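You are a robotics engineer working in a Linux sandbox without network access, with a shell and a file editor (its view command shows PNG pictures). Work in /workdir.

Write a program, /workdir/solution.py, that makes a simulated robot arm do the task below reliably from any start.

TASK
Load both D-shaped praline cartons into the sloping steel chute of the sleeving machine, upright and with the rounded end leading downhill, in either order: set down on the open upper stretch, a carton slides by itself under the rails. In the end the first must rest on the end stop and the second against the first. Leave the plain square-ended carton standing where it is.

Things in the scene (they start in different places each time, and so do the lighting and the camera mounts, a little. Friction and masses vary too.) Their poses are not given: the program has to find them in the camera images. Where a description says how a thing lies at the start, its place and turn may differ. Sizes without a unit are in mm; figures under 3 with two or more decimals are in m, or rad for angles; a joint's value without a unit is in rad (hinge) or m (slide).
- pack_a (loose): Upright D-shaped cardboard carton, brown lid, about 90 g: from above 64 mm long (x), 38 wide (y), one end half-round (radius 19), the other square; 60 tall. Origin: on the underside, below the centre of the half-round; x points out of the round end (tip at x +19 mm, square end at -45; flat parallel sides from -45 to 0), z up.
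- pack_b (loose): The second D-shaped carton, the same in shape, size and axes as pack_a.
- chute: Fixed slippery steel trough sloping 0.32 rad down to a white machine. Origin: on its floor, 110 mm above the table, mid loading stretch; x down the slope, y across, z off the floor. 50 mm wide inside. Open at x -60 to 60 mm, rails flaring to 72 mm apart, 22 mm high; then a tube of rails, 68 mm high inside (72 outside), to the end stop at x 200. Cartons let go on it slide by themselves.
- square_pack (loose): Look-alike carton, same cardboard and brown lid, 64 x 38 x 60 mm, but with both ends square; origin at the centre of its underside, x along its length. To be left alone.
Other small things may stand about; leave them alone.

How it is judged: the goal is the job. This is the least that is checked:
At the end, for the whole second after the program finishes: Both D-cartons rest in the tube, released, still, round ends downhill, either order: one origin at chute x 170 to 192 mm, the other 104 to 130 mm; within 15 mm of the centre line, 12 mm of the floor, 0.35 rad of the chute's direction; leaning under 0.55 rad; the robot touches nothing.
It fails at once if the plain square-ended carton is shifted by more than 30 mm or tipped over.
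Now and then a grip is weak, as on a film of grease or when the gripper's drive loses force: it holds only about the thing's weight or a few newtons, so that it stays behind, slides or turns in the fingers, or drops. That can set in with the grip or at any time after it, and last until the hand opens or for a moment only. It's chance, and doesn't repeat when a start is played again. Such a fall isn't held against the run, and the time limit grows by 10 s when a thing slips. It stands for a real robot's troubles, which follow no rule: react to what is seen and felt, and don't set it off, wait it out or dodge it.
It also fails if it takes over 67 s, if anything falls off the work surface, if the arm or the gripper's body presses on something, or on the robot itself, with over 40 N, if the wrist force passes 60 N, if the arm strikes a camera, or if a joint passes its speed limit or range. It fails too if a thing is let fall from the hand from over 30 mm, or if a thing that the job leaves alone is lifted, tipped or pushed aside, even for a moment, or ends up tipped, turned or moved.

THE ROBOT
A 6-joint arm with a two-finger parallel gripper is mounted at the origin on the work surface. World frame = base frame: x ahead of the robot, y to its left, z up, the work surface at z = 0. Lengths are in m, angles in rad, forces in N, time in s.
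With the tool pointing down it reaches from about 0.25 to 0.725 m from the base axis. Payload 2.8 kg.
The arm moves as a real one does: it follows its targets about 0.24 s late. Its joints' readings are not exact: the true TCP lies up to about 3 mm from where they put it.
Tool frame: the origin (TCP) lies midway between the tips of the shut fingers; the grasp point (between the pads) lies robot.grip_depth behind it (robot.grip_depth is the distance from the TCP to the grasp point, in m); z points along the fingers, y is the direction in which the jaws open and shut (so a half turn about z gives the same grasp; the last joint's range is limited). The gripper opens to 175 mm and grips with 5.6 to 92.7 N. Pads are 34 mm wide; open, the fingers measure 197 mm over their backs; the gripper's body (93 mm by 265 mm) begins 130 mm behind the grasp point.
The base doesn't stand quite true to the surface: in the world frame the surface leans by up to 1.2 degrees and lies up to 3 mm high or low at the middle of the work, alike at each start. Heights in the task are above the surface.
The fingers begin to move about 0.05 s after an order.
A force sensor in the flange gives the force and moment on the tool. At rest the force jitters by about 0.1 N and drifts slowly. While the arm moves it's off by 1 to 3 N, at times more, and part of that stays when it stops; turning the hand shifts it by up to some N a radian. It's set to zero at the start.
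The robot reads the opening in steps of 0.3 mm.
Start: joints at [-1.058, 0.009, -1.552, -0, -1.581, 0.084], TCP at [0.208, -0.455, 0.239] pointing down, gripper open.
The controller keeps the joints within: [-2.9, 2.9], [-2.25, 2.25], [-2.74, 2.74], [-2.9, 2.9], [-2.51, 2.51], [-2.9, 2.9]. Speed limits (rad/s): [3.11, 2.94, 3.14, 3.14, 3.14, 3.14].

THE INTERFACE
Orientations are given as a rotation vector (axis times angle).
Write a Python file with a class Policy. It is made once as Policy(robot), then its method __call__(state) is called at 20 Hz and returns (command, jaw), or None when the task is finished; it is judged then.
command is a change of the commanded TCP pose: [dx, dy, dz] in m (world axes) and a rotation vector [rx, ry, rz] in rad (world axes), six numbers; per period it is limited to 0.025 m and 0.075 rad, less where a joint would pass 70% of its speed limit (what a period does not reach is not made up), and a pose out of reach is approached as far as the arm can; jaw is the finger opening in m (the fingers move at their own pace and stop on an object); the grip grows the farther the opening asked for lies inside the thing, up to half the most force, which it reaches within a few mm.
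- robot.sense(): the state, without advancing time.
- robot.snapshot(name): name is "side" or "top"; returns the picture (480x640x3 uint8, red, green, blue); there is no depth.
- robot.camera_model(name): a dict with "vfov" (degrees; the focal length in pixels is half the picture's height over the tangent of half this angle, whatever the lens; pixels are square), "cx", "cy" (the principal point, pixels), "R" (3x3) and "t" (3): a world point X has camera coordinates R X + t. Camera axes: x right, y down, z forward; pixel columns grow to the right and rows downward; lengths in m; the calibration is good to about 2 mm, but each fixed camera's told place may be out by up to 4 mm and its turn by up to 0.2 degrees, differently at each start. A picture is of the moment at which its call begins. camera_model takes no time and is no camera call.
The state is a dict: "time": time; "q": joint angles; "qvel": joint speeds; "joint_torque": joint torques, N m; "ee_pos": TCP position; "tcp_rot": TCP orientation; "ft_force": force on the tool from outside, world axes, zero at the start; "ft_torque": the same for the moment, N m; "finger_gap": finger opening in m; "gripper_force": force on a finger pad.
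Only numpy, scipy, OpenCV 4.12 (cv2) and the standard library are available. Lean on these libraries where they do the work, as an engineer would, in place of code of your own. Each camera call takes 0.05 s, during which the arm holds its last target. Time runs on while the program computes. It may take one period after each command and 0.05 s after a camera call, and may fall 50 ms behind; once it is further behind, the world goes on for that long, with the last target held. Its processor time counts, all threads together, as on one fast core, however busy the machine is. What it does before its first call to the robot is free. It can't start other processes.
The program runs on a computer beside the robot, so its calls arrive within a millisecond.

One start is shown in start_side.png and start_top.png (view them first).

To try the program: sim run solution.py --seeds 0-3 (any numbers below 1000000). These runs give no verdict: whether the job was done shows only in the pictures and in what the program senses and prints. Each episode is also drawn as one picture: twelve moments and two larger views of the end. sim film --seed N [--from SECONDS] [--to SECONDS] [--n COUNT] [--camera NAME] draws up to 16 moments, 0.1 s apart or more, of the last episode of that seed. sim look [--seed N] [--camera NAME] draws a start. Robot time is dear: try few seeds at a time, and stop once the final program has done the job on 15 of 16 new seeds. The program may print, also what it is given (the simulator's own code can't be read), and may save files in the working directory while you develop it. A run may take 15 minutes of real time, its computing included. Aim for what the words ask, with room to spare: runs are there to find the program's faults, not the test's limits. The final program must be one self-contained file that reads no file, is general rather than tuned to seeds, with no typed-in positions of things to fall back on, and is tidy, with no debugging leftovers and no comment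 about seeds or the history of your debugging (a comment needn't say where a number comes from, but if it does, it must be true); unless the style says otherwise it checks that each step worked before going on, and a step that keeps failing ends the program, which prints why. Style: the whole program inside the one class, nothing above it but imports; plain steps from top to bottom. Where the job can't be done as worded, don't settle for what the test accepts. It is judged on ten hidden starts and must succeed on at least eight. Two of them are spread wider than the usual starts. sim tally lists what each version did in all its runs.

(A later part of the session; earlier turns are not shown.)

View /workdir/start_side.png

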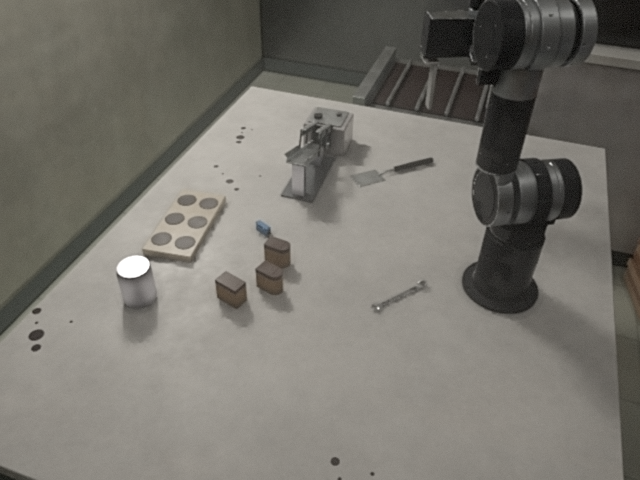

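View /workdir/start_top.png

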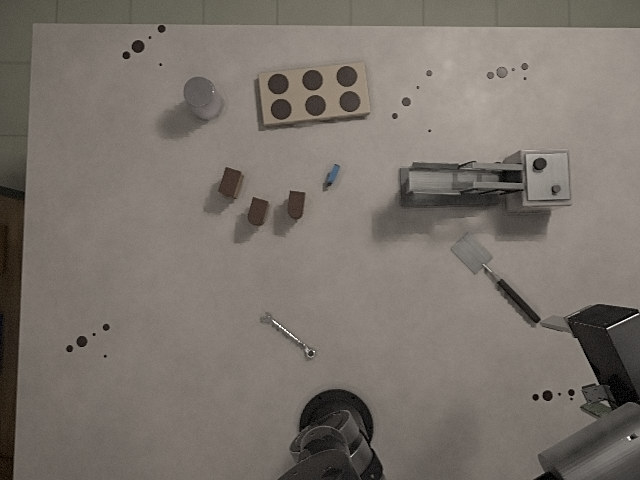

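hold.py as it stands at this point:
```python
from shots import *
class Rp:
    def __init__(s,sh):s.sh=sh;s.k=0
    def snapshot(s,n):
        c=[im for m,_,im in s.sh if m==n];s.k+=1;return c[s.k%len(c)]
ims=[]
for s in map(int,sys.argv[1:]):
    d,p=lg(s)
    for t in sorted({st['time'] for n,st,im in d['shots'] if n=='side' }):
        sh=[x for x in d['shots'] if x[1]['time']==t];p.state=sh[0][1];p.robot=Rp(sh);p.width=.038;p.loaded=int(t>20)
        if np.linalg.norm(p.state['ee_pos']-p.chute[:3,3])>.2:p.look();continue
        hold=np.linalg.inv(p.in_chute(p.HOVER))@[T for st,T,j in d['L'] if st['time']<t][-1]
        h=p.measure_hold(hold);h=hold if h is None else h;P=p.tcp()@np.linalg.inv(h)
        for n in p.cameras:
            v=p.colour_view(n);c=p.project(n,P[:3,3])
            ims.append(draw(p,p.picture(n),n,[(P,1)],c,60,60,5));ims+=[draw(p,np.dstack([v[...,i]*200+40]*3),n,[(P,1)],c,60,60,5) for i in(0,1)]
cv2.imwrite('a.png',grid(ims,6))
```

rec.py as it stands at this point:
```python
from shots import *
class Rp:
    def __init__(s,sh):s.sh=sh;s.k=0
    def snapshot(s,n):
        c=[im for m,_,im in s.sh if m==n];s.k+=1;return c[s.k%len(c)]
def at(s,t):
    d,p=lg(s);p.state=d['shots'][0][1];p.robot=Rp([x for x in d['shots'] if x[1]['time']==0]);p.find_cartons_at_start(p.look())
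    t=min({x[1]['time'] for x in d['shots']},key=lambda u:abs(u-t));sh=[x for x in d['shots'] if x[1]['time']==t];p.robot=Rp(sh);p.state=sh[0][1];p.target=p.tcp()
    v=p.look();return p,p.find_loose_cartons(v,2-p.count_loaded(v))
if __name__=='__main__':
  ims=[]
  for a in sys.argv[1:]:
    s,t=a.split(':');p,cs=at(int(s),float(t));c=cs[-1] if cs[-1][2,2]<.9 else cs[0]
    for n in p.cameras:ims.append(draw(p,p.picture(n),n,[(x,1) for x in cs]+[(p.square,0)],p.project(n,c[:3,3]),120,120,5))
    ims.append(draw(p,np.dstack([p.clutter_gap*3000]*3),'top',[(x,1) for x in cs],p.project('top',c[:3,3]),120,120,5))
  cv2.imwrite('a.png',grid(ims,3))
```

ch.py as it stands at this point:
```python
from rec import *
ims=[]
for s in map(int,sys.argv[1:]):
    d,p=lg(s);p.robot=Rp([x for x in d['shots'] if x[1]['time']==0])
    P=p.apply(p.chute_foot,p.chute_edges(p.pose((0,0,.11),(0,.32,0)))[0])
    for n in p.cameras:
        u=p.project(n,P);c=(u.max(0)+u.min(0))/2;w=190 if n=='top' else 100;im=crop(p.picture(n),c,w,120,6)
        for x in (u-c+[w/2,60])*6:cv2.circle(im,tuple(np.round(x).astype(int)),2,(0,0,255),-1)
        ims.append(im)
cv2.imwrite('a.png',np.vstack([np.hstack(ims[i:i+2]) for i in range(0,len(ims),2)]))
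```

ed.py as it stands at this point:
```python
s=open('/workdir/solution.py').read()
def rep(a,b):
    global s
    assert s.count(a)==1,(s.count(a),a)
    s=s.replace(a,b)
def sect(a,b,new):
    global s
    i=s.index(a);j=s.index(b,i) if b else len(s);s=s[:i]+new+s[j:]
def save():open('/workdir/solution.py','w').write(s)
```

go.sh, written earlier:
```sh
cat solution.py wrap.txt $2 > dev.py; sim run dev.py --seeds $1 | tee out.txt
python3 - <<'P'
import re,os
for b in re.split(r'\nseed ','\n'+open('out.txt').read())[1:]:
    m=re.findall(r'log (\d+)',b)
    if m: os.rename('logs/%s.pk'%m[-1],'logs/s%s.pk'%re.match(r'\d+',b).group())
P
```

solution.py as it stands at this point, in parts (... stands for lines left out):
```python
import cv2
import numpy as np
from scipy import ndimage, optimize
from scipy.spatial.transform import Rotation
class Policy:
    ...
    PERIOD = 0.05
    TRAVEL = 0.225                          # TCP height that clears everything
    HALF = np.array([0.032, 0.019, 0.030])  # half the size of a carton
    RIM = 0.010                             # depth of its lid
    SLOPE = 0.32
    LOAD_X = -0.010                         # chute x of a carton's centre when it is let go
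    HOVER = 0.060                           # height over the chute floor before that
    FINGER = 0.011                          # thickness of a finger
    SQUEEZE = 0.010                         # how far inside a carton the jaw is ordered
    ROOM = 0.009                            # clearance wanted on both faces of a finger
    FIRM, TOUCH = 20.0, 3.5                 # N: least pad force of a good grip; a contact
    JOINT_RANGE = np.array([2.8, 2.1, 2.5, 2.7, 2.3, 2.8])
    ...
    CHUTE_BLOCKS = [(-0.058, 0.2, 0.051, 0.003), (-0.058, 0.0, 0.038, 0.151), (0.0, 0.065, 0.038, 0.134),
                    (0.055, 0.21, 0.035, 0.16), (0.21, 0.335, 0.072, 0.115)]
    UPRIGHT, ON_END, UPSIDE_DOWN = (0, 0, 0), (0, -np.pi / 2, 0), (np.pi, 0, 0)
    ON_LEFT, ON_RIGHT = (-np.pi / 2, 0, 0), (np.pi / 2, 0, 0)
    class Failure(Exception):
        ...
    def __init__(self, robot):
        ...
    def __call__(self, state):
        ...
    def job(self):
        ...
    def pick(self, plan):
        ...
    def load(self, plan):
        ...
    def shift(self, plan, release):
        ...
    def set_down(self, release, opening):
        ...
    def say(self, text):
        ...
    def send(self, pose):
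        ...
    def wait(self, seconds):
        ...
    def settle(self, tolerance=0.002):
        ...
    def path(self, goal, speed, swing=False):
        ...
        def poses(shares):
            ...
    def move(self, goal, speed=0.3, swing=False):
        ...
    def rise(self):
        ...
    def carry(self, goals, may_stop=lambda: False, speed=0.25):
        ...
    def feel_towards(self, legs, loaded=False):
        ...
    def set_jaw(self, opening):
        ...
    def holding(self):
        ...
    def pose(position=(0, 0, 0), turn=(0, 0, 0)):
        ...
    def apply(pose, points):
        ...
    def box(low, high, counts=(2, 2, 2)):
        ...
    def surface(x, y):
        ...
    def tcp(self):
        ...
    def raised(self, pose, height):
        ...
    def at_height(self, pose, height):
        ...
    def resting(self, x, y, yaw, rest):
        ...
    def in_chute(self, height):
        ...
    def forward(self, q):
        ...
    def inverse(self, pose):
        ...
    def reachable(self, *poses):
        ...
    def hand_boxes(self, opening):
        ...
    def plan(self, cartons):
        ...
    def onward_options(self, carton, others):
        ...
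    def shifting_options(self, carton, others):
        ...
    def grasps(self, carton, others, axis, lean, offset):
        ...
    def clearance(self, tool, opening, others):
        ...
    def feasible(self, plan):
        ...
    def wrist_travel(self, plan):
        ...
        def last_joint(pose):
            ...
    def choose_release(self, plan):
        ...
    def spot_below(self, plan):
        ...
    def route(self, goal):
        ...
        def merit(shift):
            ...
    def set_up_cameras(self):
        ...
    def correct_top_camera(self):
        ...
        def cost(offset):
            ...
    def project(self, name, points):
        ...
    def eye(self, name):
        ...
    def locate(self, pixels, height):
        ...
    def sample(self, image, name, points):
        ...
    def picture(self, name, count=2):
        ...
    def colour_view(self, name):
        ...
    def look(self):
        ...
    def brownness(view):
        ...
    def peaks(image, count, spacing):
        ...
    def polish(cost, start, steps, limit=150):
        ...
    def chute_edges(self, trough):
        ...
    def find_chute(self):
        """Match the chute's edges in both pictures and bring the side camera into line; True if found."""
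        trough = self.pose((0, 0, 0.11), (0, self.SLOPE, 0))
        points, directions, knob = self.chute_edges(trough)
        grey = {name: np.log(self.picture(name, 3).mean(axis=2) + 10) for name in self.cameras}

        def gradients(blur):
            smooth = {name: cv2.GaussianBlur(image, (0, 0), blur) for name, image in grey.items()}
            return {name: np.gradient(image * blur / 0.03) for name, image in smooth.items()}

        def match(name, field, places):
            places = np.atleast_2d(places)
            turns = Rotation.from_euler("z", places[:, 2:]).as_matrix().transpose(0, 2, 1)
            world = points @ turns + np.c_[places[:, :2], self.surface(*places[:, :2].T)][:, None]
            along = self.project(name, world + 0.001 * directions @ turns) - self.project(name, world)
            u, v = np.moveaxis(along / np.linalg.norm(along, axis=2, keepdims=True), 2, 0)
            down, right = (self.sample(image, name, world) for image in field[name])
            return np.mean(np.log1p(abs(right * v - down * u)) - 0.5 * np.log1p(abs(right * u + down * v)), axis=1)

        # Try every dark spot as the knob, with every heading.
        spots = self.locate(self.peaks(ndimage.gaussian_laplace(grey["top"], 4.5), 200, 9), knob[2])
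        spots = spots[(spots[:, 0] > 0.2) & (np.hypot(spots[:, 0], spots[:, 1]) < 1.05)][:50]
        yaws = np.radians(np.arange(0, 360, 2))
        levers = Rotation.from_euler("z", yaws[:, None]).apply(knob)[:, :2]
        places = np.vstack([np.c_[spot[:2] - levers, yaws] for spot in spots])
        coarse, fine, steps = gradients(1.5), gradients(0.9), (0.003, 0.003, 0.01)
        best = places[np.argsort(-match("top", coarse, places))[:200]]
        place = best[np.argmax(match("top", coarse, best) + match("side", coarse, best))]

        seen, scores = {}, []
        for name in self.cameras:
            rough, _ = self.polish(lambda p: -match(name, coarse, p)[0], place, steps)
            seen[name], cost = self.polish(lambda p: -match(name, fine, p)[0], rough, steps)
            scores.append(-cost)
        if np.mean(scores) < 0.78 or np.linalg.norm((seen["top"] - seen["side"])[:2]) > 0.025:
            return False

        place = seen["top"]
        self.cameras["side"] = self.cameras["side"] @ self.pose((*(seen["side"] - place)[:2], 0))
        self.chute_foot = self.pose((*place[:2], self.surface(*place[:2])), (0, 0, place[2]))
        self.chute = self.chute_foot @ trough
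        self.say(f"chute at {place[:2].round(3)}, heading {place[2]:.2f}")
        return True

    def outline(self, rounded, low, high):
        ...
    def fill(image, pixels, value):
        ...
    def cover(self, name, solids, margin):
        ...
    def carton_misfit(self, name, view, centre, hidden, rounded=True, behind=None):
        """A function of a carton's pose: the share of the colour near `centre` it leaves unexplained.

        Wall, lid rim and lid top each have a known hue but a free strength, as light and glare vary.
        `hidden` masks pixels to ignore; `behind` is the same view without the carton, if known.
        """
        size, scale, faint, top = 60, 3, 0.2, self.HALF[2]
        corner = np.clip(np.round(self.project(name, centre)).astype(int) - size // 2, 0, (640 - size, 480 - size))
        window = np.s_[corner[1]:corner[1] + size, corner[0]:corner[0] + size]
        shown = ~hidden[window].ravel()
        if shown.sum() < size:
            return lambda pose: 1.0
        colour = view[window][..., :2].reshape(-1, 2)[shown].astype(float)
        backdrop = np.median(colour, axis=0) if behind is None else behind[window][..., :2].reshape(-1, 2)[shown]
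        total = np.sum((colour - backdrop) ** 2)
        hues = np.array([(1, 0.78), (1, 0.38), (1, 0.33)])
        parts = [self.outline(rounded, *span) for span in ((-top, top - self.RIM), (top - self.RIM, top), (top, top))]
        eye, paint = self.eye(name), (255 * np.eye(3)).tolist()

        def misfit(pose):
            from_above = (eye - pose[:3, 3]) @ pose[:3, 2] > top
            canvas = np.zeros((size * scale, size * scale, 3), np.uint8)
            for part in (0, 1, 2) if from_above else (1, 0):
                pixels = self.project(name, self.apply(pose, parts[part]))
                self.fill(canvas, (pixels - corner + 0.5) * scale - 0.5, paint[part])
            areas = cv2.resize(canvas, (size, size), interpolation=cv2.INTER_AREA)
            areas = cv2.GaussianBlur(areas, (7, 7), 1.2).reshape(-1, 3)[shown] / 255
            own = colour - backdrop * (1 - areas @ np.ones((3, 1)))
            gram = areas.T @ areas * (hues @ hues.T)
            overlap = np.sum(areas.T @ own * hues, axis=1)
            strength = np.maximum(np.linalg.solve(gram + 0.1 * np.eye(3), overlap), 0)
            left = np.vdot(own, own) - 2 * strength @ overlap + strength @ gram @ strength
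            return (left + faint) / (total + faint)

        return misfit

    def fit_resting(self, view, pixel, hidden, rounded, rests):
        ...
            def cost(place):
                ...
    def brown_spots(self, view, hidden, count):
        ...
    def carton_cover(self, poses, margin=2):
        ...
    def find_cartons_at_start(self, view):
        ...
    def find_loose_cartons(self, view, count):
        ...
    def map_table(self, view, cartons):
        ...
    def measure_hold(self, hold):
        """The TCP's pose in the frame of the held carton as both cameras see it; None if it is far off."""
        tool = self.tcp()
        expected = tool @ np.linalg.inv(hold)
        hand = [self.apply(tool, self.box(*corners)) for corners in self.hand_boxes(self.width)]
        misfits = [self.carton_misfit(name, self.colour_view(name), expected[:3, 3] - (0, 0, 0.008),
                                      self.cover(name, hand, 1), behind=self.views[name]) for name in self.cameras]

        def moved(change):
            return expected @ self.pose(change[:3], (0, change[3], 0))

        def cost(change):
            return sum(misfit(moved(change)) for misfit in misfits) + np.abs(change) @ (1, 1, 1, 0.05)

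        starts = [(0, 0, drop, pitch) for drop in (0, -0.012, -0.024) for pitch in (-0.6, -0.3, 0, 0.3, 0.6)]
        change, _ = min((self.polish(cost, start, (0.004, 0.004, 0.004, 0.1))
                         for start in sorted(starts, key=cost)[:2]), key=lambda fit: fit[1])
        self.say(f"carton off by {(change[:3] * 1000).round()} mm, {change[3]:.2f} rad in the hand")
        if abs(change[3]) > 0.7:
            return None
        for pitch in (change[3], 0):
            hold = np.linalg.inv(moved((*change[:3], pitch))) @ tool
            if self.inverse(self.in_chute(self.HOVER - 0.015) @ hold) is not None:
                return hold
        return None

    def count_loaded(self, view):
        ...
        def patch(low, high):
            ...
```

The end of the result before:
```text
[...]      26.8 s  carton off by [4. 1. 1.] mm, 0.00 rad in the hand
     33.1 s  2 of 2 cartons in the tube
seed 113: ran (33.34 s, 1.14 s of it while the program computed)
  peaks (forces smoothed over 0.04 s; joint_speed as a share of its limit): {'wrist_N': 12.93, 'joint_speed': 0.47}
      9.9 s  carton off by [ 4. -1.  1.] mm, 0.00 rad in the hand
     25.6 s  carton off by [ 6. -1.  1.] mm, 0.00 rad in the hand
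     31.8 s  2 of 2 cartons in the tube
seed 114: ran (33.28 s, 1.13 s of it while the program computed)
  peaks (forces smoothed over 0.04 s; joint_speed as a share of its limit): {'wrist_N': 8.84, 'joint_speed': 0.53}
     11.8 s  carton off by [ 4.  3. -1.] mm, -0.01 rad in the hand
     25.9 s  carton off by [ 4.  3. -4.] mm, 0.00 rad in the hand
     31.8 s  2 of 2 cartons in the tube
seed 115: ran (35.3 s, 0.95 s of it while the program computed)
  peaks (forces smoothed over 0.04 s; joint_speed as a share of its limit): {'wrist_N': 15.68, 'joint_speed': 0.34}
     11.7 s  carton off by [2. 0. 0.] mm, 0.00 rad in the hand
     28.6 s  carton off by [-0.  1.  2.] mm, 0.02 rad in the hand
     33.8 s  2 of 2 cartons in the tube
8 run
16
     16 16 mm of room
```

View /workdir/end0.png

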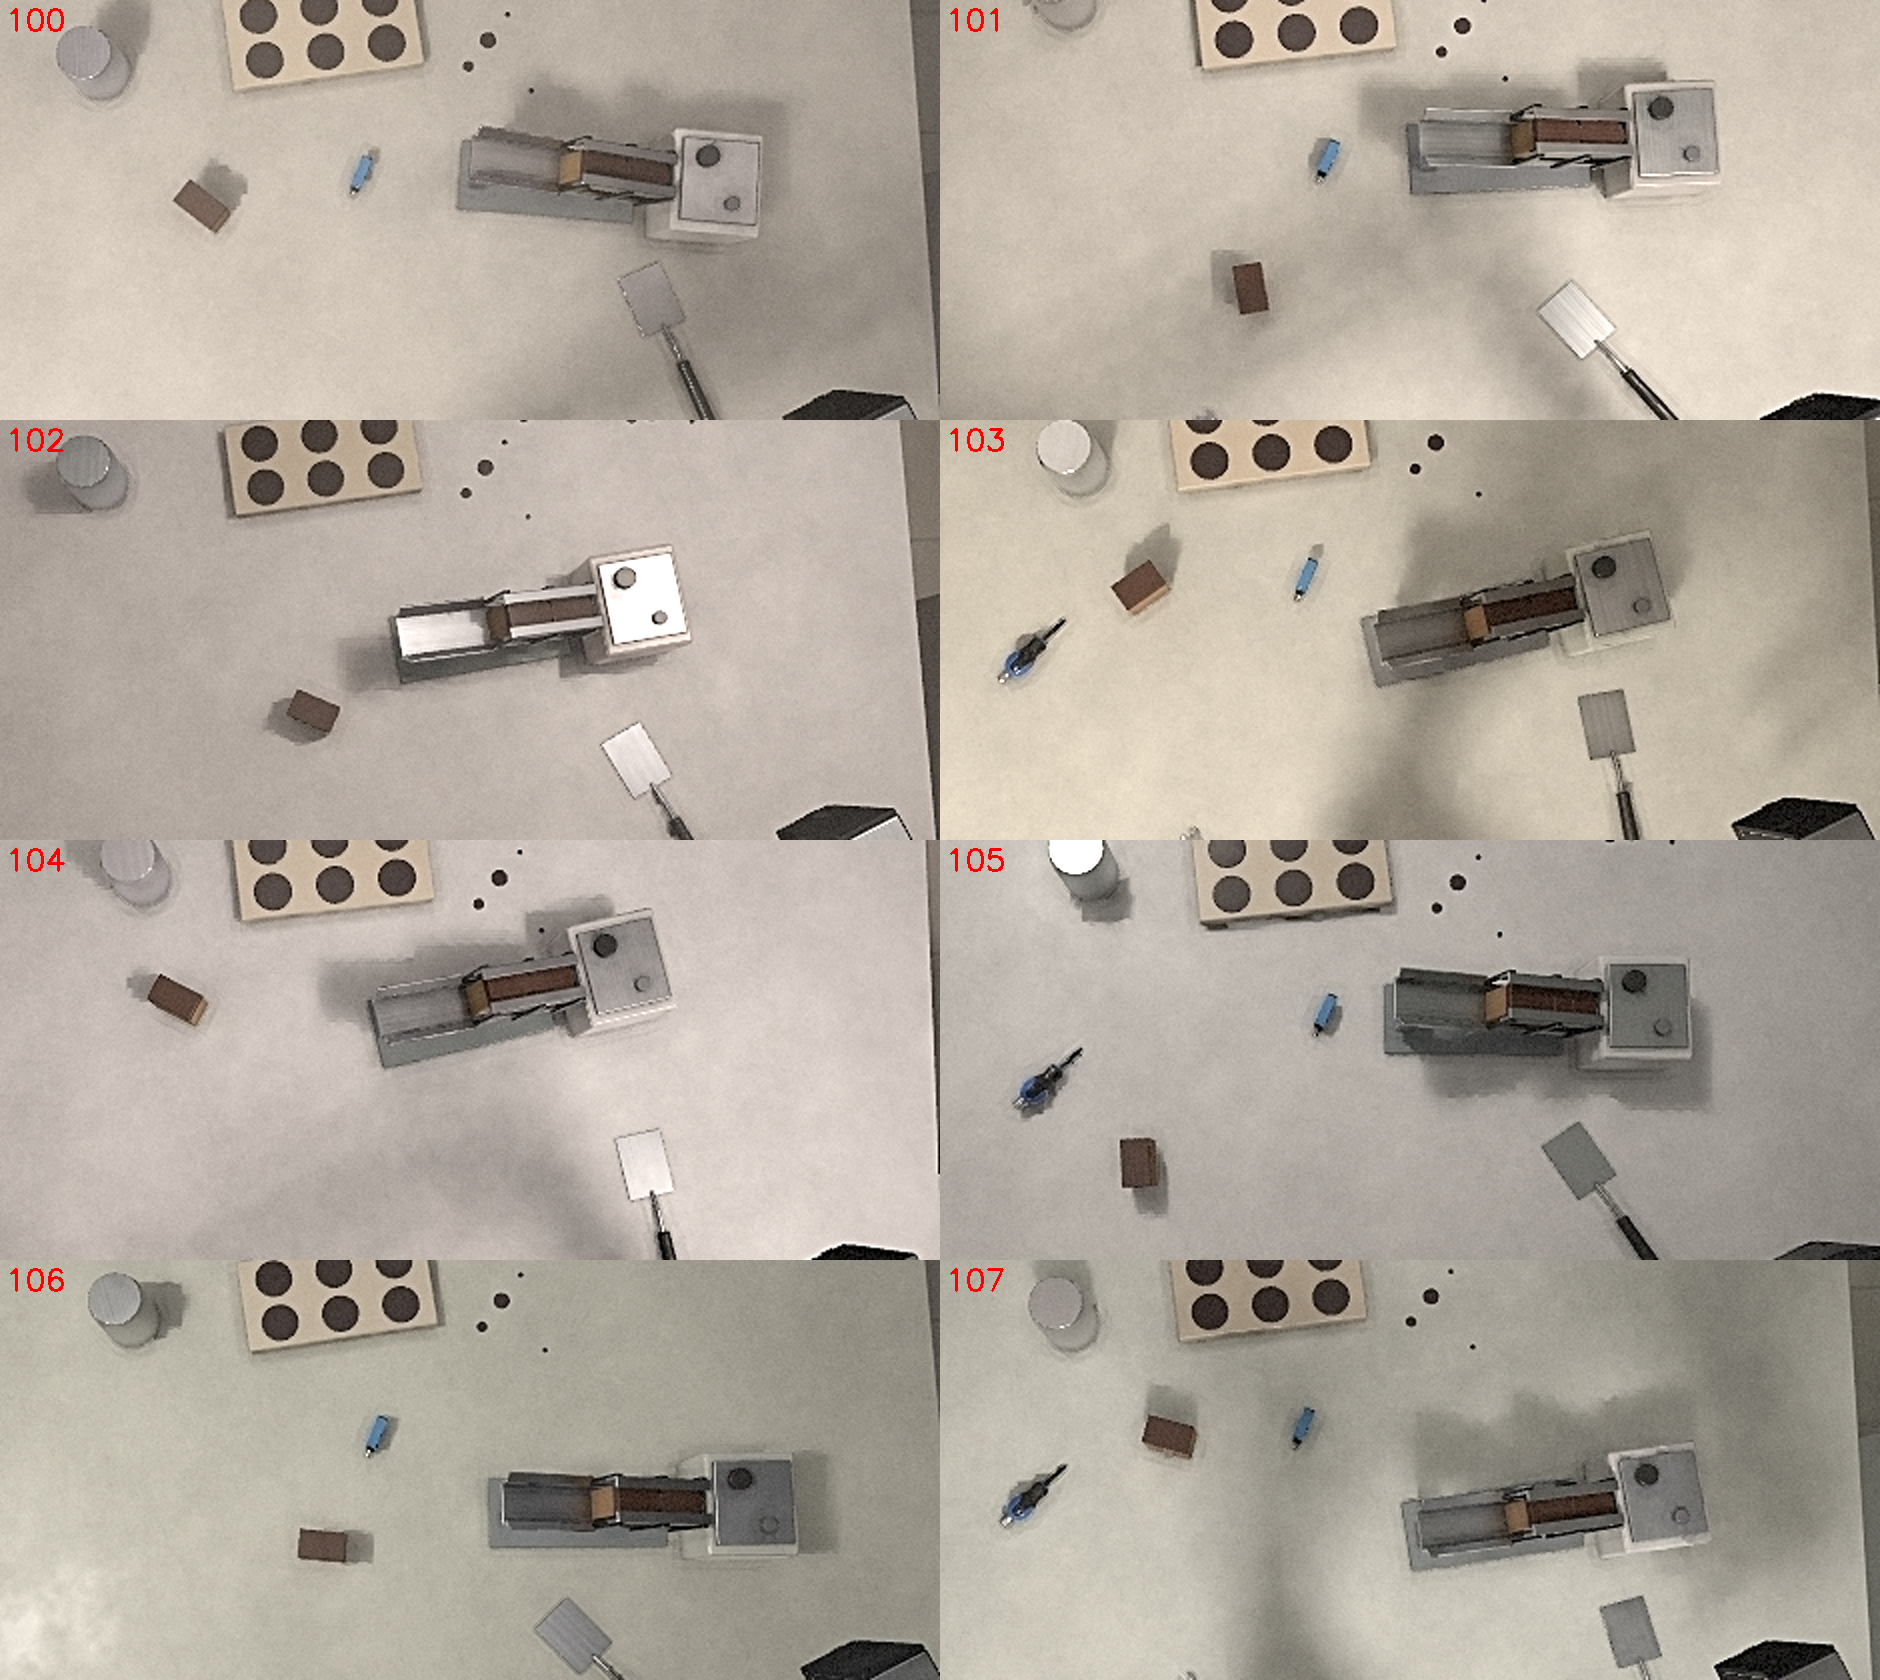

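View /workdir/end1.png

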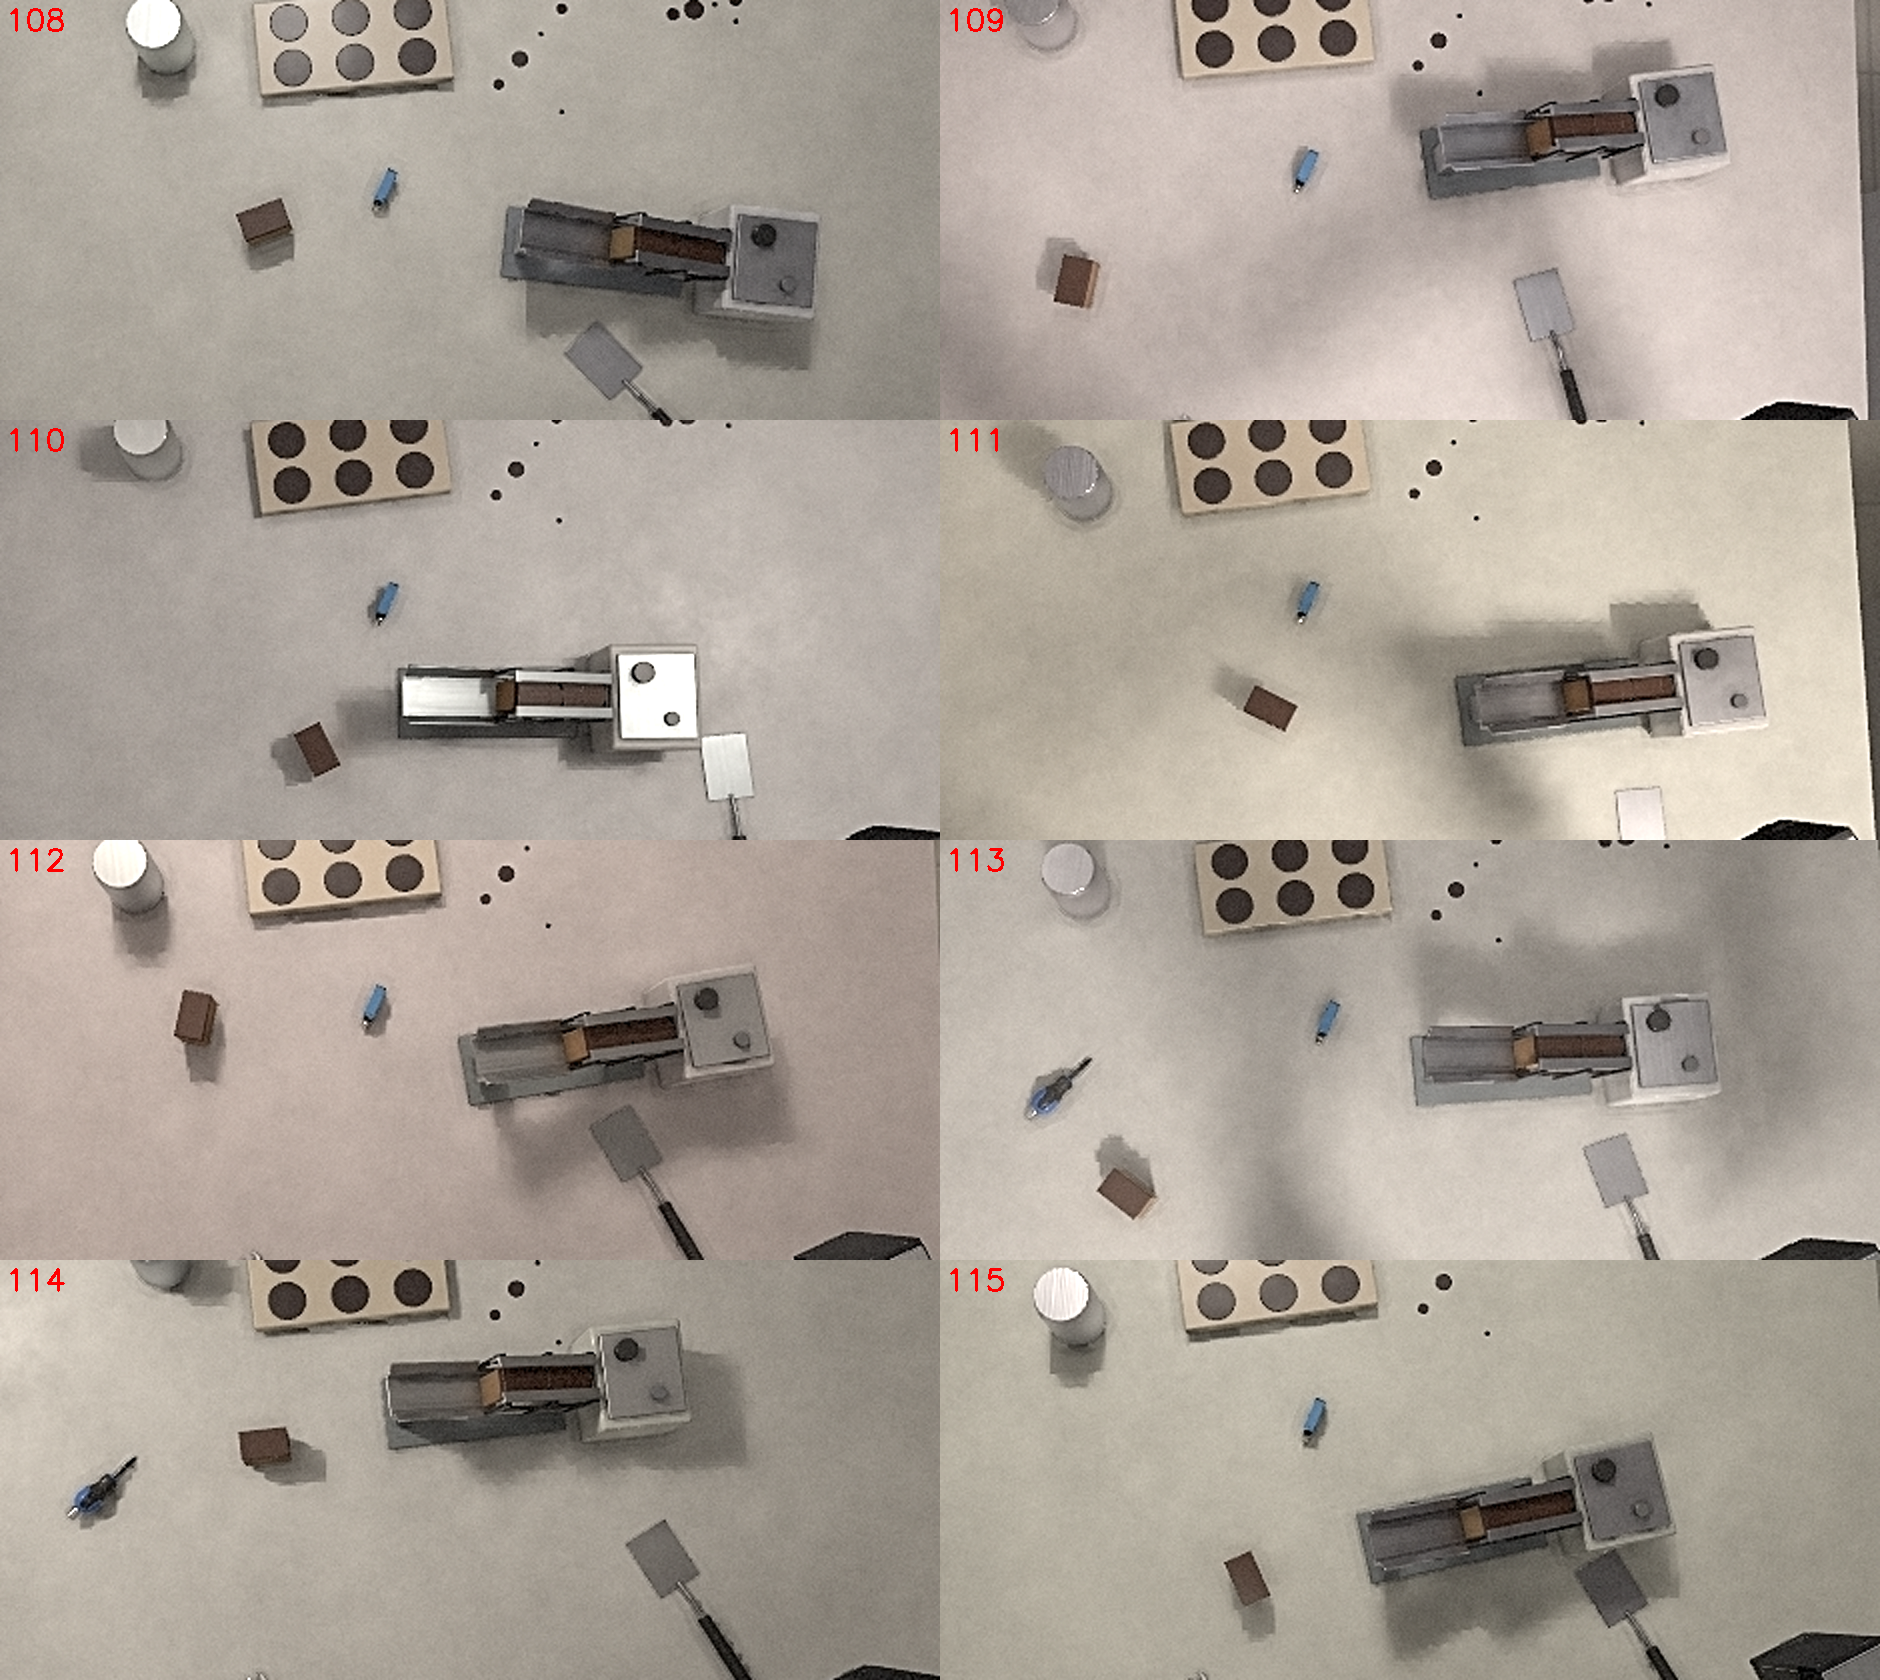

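```bash
cd /workdir; cp solution.py v1.py; bash go.sh 110 | grep -E "off by|letting"; python3 hold.py 110; python3 - <<'E'
from rec import *
d,p=lg(110);cv2.imwrite('b.png',np.hstack([p.white['side'][...,::-1],[im for n,s,im in d['shots'] if n=='side'][-3][...,::-1]]).astype('uint8'))
E
```

View /workdir/a.png

```text
     17.5 s  carton off by [-11.  -1.  24.] mm, 0.02 rad in the hand
     20.2 s  letting go, floor felt tcp [-0.1  0.7 30.8]
     36.8 s  carton off by [-16.  -6.  -2.] mm, -0.46 rad in the hand
     39.2 s  letting go, floor felt tcp [ 3.5  5.5 41.8]
 17.5 s  carton off by [-11.  -1.  24.] mm, 0.02 rad in the hand
 36.8 s  carton off by [-16.  -6.  -2.] mm, -0.46 rad in the hand
```

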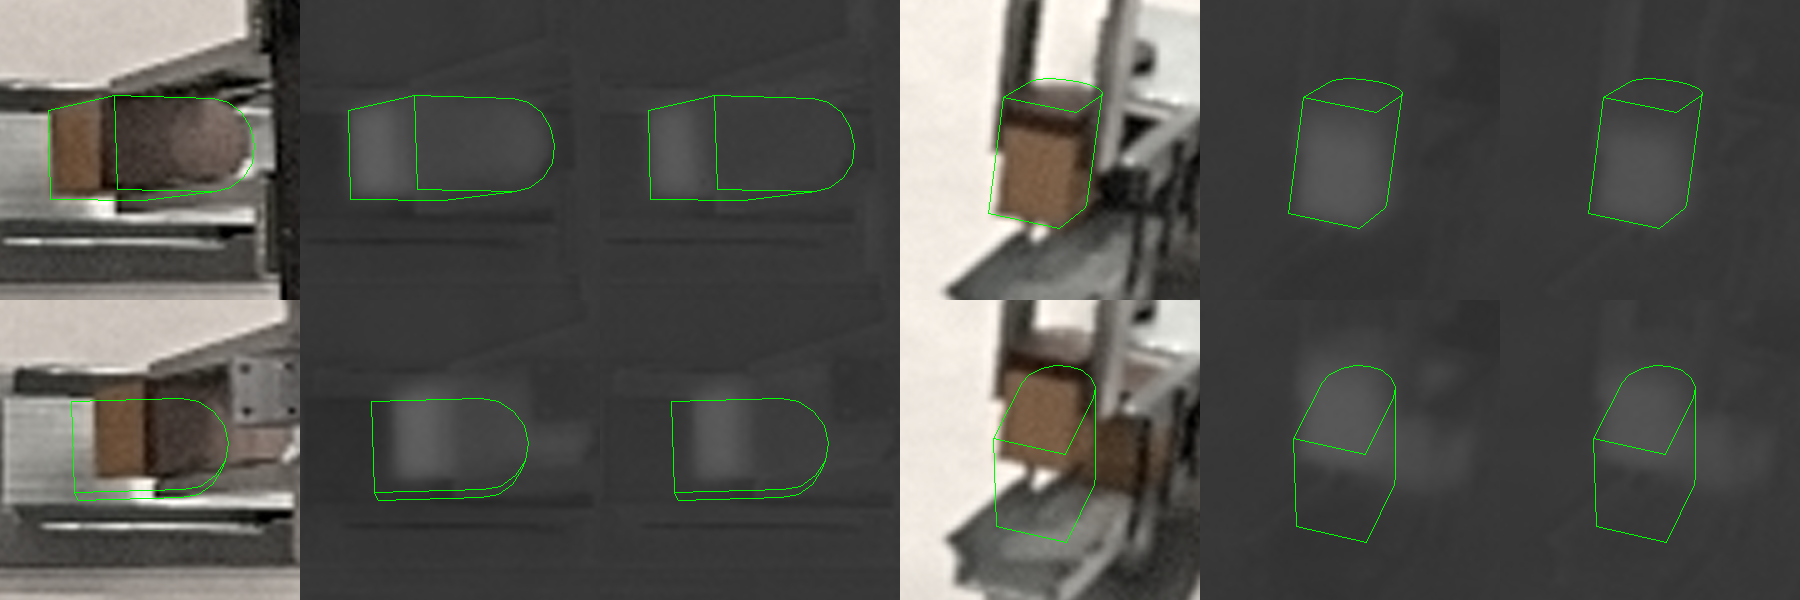

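```bash
cd /workdir; python3 ch.py 110; python3 - <<'E'
from rec import *
d,p=lg(110)
for n in p.cameras:
    c=d['models'][n];print(n,(-c['R'].T@c['t']-p.eye(n))*1e3)
E
```

View /workdir/a.png

```text
top [-8.6 -1.3  0. ]
side [ 1.5 11.3  0. ]
```

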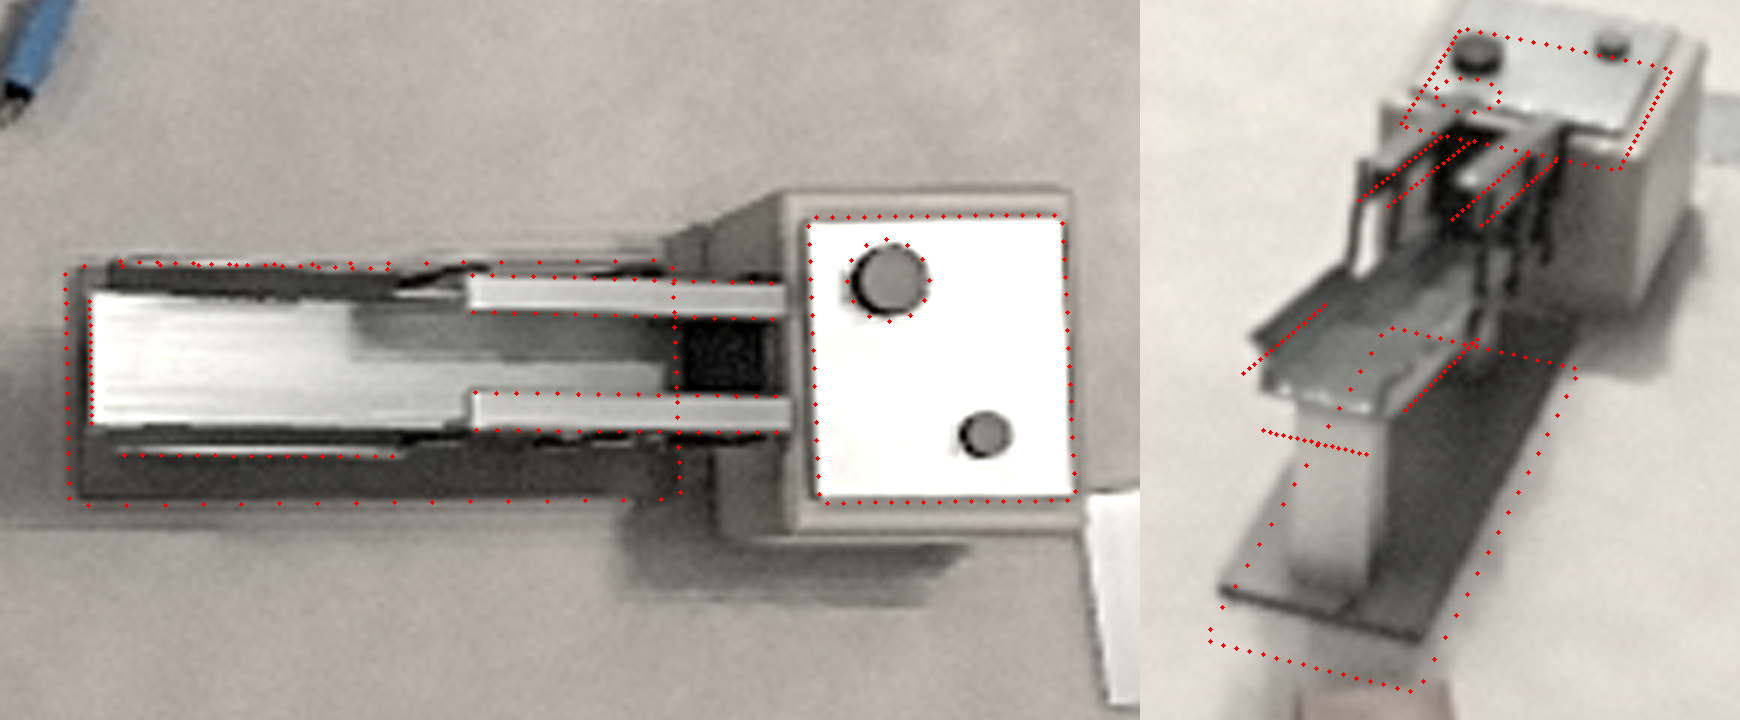

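```bash
cd /workdir; python3 - <<'E'
from ed import *
rep("        coarse, fine, steps = gradients(1.5), gradients(0.9), (0.003, 0.003, 0.01)\n","        coarse, fine = gradients(1.5), gradients(0.9)\n")
sect("        seen, scores = {}, []","        self.chute_foot =",'''        def refine(name, start, span, counts):
            grid = start + self.box(np.negative(span), span, counts)
            start = grid[np.argmax(match(name, fine, grid))]
            return self.polish(lambda p: -match(name, fine, p)[0], start, (0.002, 0.002, 0.005))

        place, top_cost = refine("top", place, (0.012, 0.012, 0.03), (11, 11, 7))
        from_side, side_cost = refine("side", place, (0.018, 0.03, 0), (19, 21, 1))
        if -(top_cost + side_cost) / 2 < 0.78:
            return False

        self.cameras["side"] = self.cameras["side"] @ self.pose((*(from_side - place)[:2], 0))
''')
rep('''        if abs(change[3]) > 0.7:
            return None
''','''        if abs(change[3]) > 0.7:
            return None
        # The fingers centre the carton, and it cannot have slid upwards: trust no more than small errors there.
        change[1], change[2] = np.clip(change[1], -0.006, 0.006), min(change[2], 0.006)
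''')
save()
E
OMP_NUM_THREADS=1 python3 - <<'E'
from rec import *
import glob,re,io,contextlib
np.set_printoptions(precision=1)
def quiet(f,*a):
    with contextlib.redirect_stdout(io.StringIO()):return f(*a)
for s in sorted(int(re.findall(r'\d+',f)[0]) for f in glob.glob('logs/s*.pk'))+[4,5,6,7]:
    if s in(4,5,6,7):
        p=mk(s);q=mk(s);t=time.process_time();r=quiet(p.find_chute);print(s,r,(p.eye('side')-q.eye('side'))*1e3);continue
    d,o=lg(s);r=Rp([x for x in d['shots'] if x[1]['time']==0]);r.camera_model=lambda n:d['models'][n]
    p=Policy(r);p.state=d['shots'][0][1];p.set_up_cameras();p.correct_top_camera();e=p.eye('side');t=time.process_time();ok=quiet(p.find_chute);t=time.process_time()-t
    out=[]
    for t2 in sorted({st['time'] for n,st,im in d['shots'] if n=='side'}):
        sh=[x for x in d['shots'] if x[1]['time']==t2];p.state=sh[0][1];p.robot=Rp(sh);p.width=.038
        if np.linalg.norm(p.state['ee_pos']-p.chute[:3,3])>.2:
            if t2==0 or any(n=='side' for n,_,_ in sh):p.look()
            continue
        hold=np.linalg.inv(o.in_chute(p.HOVER))@[T for st,T,j in d['L'] if st['time']<t2][-1];p.say=lambda x:out.append(x[14:-12]);p.measure_hold(hold)
    print(s,ok,'%.2fs'%t,(p.eye('side')-e)[:2]*1e3,(p.chute-o.chute)[:2,3]*1e3,out)
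E
```

```text
0 True 0.67s [ 1.9 -8.1] [-0.1 -0.1] ['[7. 0. 0.] mm, -0.01 rad', '[ 7. -1. -1.] mm, 0.00 rad']
1 True 0.60s [2.9 1.2] [-0.2  0. ] ['[ 1.  0. -0.] mm, -0.00 rad', '[ 6.  0. -3.] mm, -0.02 rad']
2 True 0.59s [-9.3 -4.8] [0.6 0.6] ['[ 1.  0. -0.] mm, 0.00 rad', '[ 8. -0. -2.] mm, -0.00 rad']
3 True 0.55s [-0.2 12.5] [0.1 5. ] ['[3. 3. 0.] mm, -0.01 rad', '[ 7.  2. -1.] mm, -0.00 rad']
8 True 0.54s [-0.3  6.8] [ 0.3 -0.2] ['[2. 0. 1.] mm, -0.00 rad', '[ 7. -1.  0.] mm, -0.05 rad']
9 True 0.53s [ -0.  -11.8] [-0.  -0.2] ['[ 1.  1. -2.] mm, -0.01 rad', '[ 3.  0. -4.] mm, -0.01 rad']
10 True 0.51s [-0.  -9.9] [ 0.1 -0.2] ['[ 1. -0.  2.] mm, 0.02 rad', '[ 3. -1.  2.] mm, 0.01 rad']
11 True 0.51s [-0.9  2.7] [-0.3 -0. ] ['[-0.  3.  0.] mm, 0.01 rad', '[ 9.  1. -5.] mm, -0.01 rad']
12 True 0.54s [-5.4 -2.1] [0. 0.] ['[ 3. -0.  2.] mm, 0.01 rad', '[ 4. -1. -0.] mm, -0.01 rad']
13 True 0.53s [3.4 2.1] [ 0.1 -0.1] ['[ 0.  3. -0.] mm, 0.00 rad', '[ 0.  3. -0.] mm, -0.00 rad']
14 True 0.63s [-1.3  1.7] [ 0.1 -0.1] ['[-0.  1.  1.] mm, 0.00 rad', '[ 2.  0. -3.] mm, -0.02 rad']
15 True 0.51s [ 5.1 -3.6] [-0.1  0. ] ['[0. 0. 2.] mm, 0.00 rad', '[-0. -6. -0.] mm, -0.01 rad', '[-37. -12.  10.] mm, 0.03 rad', '[ 1. -1.  2.] mm, -0.01 rad']
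20 True 0.51s [-5.9  7.2] [-0.  0.] ['[3. 2. 0.] mm, 0.00 rad', '[6. 2. 0.] mm, -0.00 rad']
21 True 0.56s [ 5.5 -5.9] [-0.1  0.2] ['[6. 0. 1.] mm, -0.00 rad', '[ 4. -0.  4.] mm, -0.00 rad']
22 True 0.51s [ 2.8 -1.5] [-0.1  0.6] ['[ 0.  1. -0.] mm, 0.00 rad', '[ 0.  1. -0.] mm, -0.00 rad']
23 True 0.51s [ 1.5 -3.3] [0.1 0.2] ['[ 1. -0.  2.] mm, -0.00 rad', '[ 3. -0.  3.] mm, -0.00 rad']
24 True 0.50s [-4.4 14.8] [ 0.2 -0.1] ['[ 2.  2. -2.] mm, -0.01 rad']
25 True 0.52s [0.9 2. ] [-0.7  0.2] ['[ 3.  0. -0.] mm, -0.00 rad']
26 True 0.55s [-5.5 -6.3] [-0.1  0.3] ['[ 7. -2.  4.] mm, 0.00 rad']
27 True 0.52s [ 4.7 -0.6] [-0.7  0.8] ['[-2.  2.  2.] mm, 0.00 rad', '[1. 2. 2.] mm, -0.02 rad']
30 True 0.59s [-6.  7.] [ 1. -0.] ['[  5.  -0. -14.] mm, -0.27 rad', '[ -3.  -0. -12.] mm, 0.24 rad']
31 True 0.52s [2.9 5.1] [-0.5 -3.1] ['[  5.  -0. -13.] mm, -0.26 rad', '[ -3.   0. -11.] mm, 0.18 rad']
32 True 0.53s [ 1.3 -1.1] [ 0.5 -0.2] ['[  9.   3. -15.] mm, -0.22 rad']
110 True 0.53s [-8.7 22.1] [-0.1  0.1] ['[-0.  2.  0.] mm, 0.00 rad', '[-8. -4.  2.] mm, 0.09 rad']
4 True [ 0.3 -9.4  0. ]
5 True [-2.9  1.   0. ]
6 True [-0.6  3.5  0. ]
7 True [-3.   1.5  0. ]
```

```bash
cd /workdir; python3 - <<'E'
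from ed import *
rep('''        backdrop = np.median(colour, axis=0) if behind is None else behind[window][..., :2].reshape(-1, 2)[shown]
''','''        if behind is None:
            backdrop = np.median(colour, axis=0)
        else:    # only as much of it as still shows, since the arm may be in the way
            backdrop = behind[window][..., :2].reshape(-1, 2)[shown].clip(colour.clip(max=0), colour.clip(min=0))
''')
save()
E
cat > h2.py <<'E'
from rec import *
import glob,re,io,contextlib
def quiet(f,*a):
    with contextlib.redirect_stdout(io.StringIO()):return f(*a)
ims=[]
for s in sorted(int(re.findall(r'\d+',f)[0]) for f in glob.glob('logs/s*.pk')):
    d,o=lg(s);r=Rp([x for x in d['shots'] if x[1]['time']==0]);r.camera_model=lambda n:d['models'][n]
    p=Policy(r);p.state=d['shots'][0][1];p.set_up_cameras();p.correct_top_camera();quiet(p.find_chute);out=[]
    if s<20:continue
    for t2 in sorted({st['time'] for n,st,im in d['shots'] if n=='side'}):
        sh=[x for x in d['shots'] if x[1]['time']==t2];p.state=sh[0][1];p.robot=Rp(sh);p.width=.038
        if np.linalg.norm(p.state['ee_pos']-p.chute[:3,3])>.2:p.look();continue
        hold=np.linalg.inv(o.in_chute(p.HOVER))@[T for st,T,j in d['L'] if st['time']<t2][-1];p.say=lambda x:out.append(x[14:-12]);h=p.measure_hold(hold)
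        if s==110:
            P=p.tcp()@np.linalg.inv(h)
            for n in p.cameras:ims.append(draw(p,p.picture(n),n,[(P,1)],p.project(n,P[:3,3]),60,60,7))
        keep=p.robot.sh;p.robot.sh=[(n,st,im if n=='side' else im.mean(2,keepdims=True).astype('uint8').repeat(3,2)*0+40) for n,st,im in keep];p.measure_hold(hold);out[-1]='NOTOP '+out[-1]
    print(s,out)
cv2.imwrite('a.png',grid(ims,4))
E
python3 h2.py
```

View /workdir/a.png

```text
20 ['[4. 2. 1.] mm, -0.01 rad', 'NOTOP [ 92.  20. -23.] mm, -0.01 rad', '[7. 2. 0.] mm, -0.02 rad', 'NOTOP [ 91.  19. -22.] mm, -0.03 rad']
21 ['[7. 0. 1.] mm, 0.00 rad', 'NOTOP [123.  10. -23.] mm, -0.05 rad', '[ 5. -0.  4.] mm, -0.01 rad', 'NOTOP [41.  3. -1.] mm, -0.04 rad']
22 ['[1. 1. 1.] mm, -0.00 rad', 'NOTOP [138.  24. -28.] mm, -0.05 rad', '[1. 1. 0.] mm, -0.00 rad', 'NOTOP [135.  25. -28.] mm, -0.04 rad']
23 ['[ 2. -0.  2.] mm, 0.00 rad', 'NOTOP [24.  2. -2.] mm, -0.02 rad', '[5. 0. 3.] mm, -0.00 rad', 'NOTOP [103.  11. -20.] mm, -0.02 rad']
24 ['[ 2.  2. -1.] mm, -0.03 rad', 'NOTOP [ 34.  14. -10.] mm, -0.03 rad']
25 ['[4. 1. 0.] mm, -0.02 rad', 'NOTOP [ 66.  13. -19.] mm, -0.01 rad']
26 ['[ 8. -2.  3.] mm, -0.00 rad', 'NOTOP [ 87.  10. -15.] mm, -0.02 rad']
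27 ['[-1.  3.  3.] mm, -0.00 rad', 'NOTOP [ 85.  34. -21.] mm, -0.01 rad', '[3. 2. 2.] mm, -0.00 rad', 'NOTOP [ 85.  32. -21.] mm, -0.03 rad']
30 ['[  6.   0. -13.] mm, -0.30 rad', 'NOTOP [ 51.  13. -27.] mm, -0.30 rad', '[ -2.   0. -11.] mm, 0.23 rad', 'NOTOP [ 51.  16. -20.] mm, -0.01 rad']
31 ['[  6.   0. -13.] mm, -0.30 rad', 'NOTOP [ 45.  16. -25.] mm, -0.25 rad', '[ -2.   0. -10.] mm, 0.16 rad', 'NOTOP [ 53.  25. -24.] mm, -0.01 rad']
32 ['[  9.   3. -15.] mm, -0.21 rad', 'NOTOP [  0.  -0. -13.] mm, -0.19 rad']
110 ['[0. 2. 1.] mm, -0.01 rad', 'NOTOP [ 71.  21. -20.] mm, -0.04 rad', '[0. 0. 2.] mm, 0.00 rad', 'NOTOP [0. 0. 2.] mm, 0.00 rad']
```

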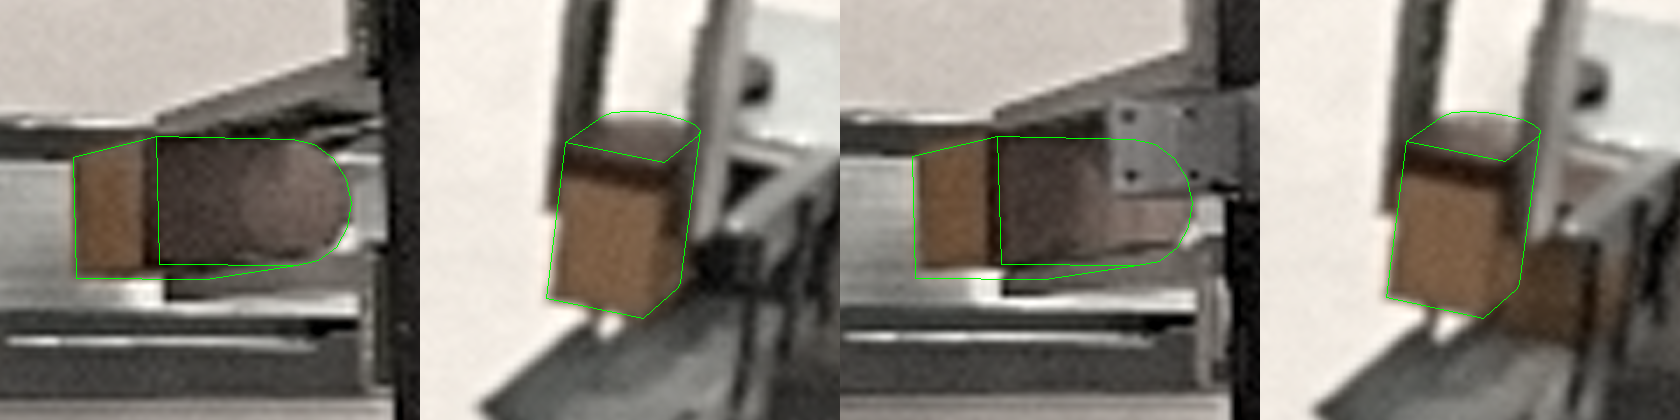

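```bash
cd /workdir; python3 - <<'E'
from ed import *
rep('''            return sum(misfit(moved(change)) for misfit in misfits) + np.abs(change) @ (1, 1, 1, 0.05)''',
'''            """Capped per camera, so that one whose view the arm blocks has no say."""
            return sum(min(misfit(moved(change)), 0.7) for misfit in misfits) + np.abs(change) @ (1.5, 1, 1, 0.05)''')
sect("        # The fingers centre the carton, and","        for pitch in (change[3], 0)",'''        # Between the fingers a carton can hardly have moved other than downwards.
        change[:3] = np.clip(change[:3], (-0.015, -0.006, -0.03), (0.015, 0.006, 0.006))
''')
save()
E
python3 h2.py
```

```text
20 ['[4. 2. 1.] mm, -0.01 rad', 'NOTOP [ 0. -0.  1.] mm, 0.01 rad', '[6. 2. 0.] mm, -0.02 rad', 'NOTOP [ 0. -1.  2.] mm, 0.00 rad']
21 ['[6. 0. 2.] mm, -0.01 rad', 'NOTOP [0. 0. 2.] mm, 0.00 rad', '[ 4. -0.  4.] mm, -0.00 rad', 'NOTOP [0. 0. 4.] mm, 0.00 rad']
22 ['[1. 1. 1.] mm, -0.01 rad', 'NOTOP [0. 1. 1.] mm, -0.00 rad', '[1. 1. 1.] mm, -0.02 rad', 'NOTOP [0. 1. 0.] mm, -0.00 rad']
23 ['[2. 0. 2.] mm, -0.01 rad', 'NOTOP [0. 0. 3.] mm, 0.00 rad', '[4. 0. 3.] mm, -0.00 rad', 'NOTOP [ 0. -0.  3.] mm, 0.01 rad']
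24 ['[ 2.  3. -1.] mm, -0.03 rad', 'NOTOP [-0.  2. -1.] mm, -0.01 rad']
25 ['[4. 1. 0.] mm, -0.01 rad', 'NOTOP [-0. -1.  1.] mm, 0.00 rad']
26 ['[ 7. -2.  3.] mm, -0.01 rad', 'NOTOP [-0. -6.  4.] mm, 0.01 rad']
27 ['[-1.  3.  3.] mm, -0.01 rad', 'NOTOP [0. 3. 2.] mm, 0.01 rad', '[2. 2. 2.] mm, -0.02 rad', 'NOTOP [-0.  0.  3.] mm, 0.00 rad']
30 ['[  6.   0. -13.] mm, -0.30 rad', 'NOTOP [ -0.  -1. -14.] mm, -0.16 rad', '[ -2.   0. -12.] mm, 0.25 rad', 'NOTOP [ 0.  0. -6.] mm, 0.00 rad']
31 ['[  5.  -0. -13.] mm, -0.29 rad', 'NOTOP [ -0.  -2. -13.] mm, -0.11 rad', '[ -2.   1. -11.] mm, 0.19 rad', 'NOTOP [-0.  2. -8.] mm, 0.03 rad']
32 ['[  9.   3. -15.] mm, -0.21 rad', 'NOTOP [ -0.  -0. -14.] mm, -0.16 rad']
110 ['[0. 2. 1.] mm, -0.02 rad', 'NOTOP [-0.  1.  1.] mm, -0.00 rad', '[-0.  0.  2.] mm, 0.01 rad', 'NOTOP [-0.  0.  2.] mm, 0.01 rad']
```

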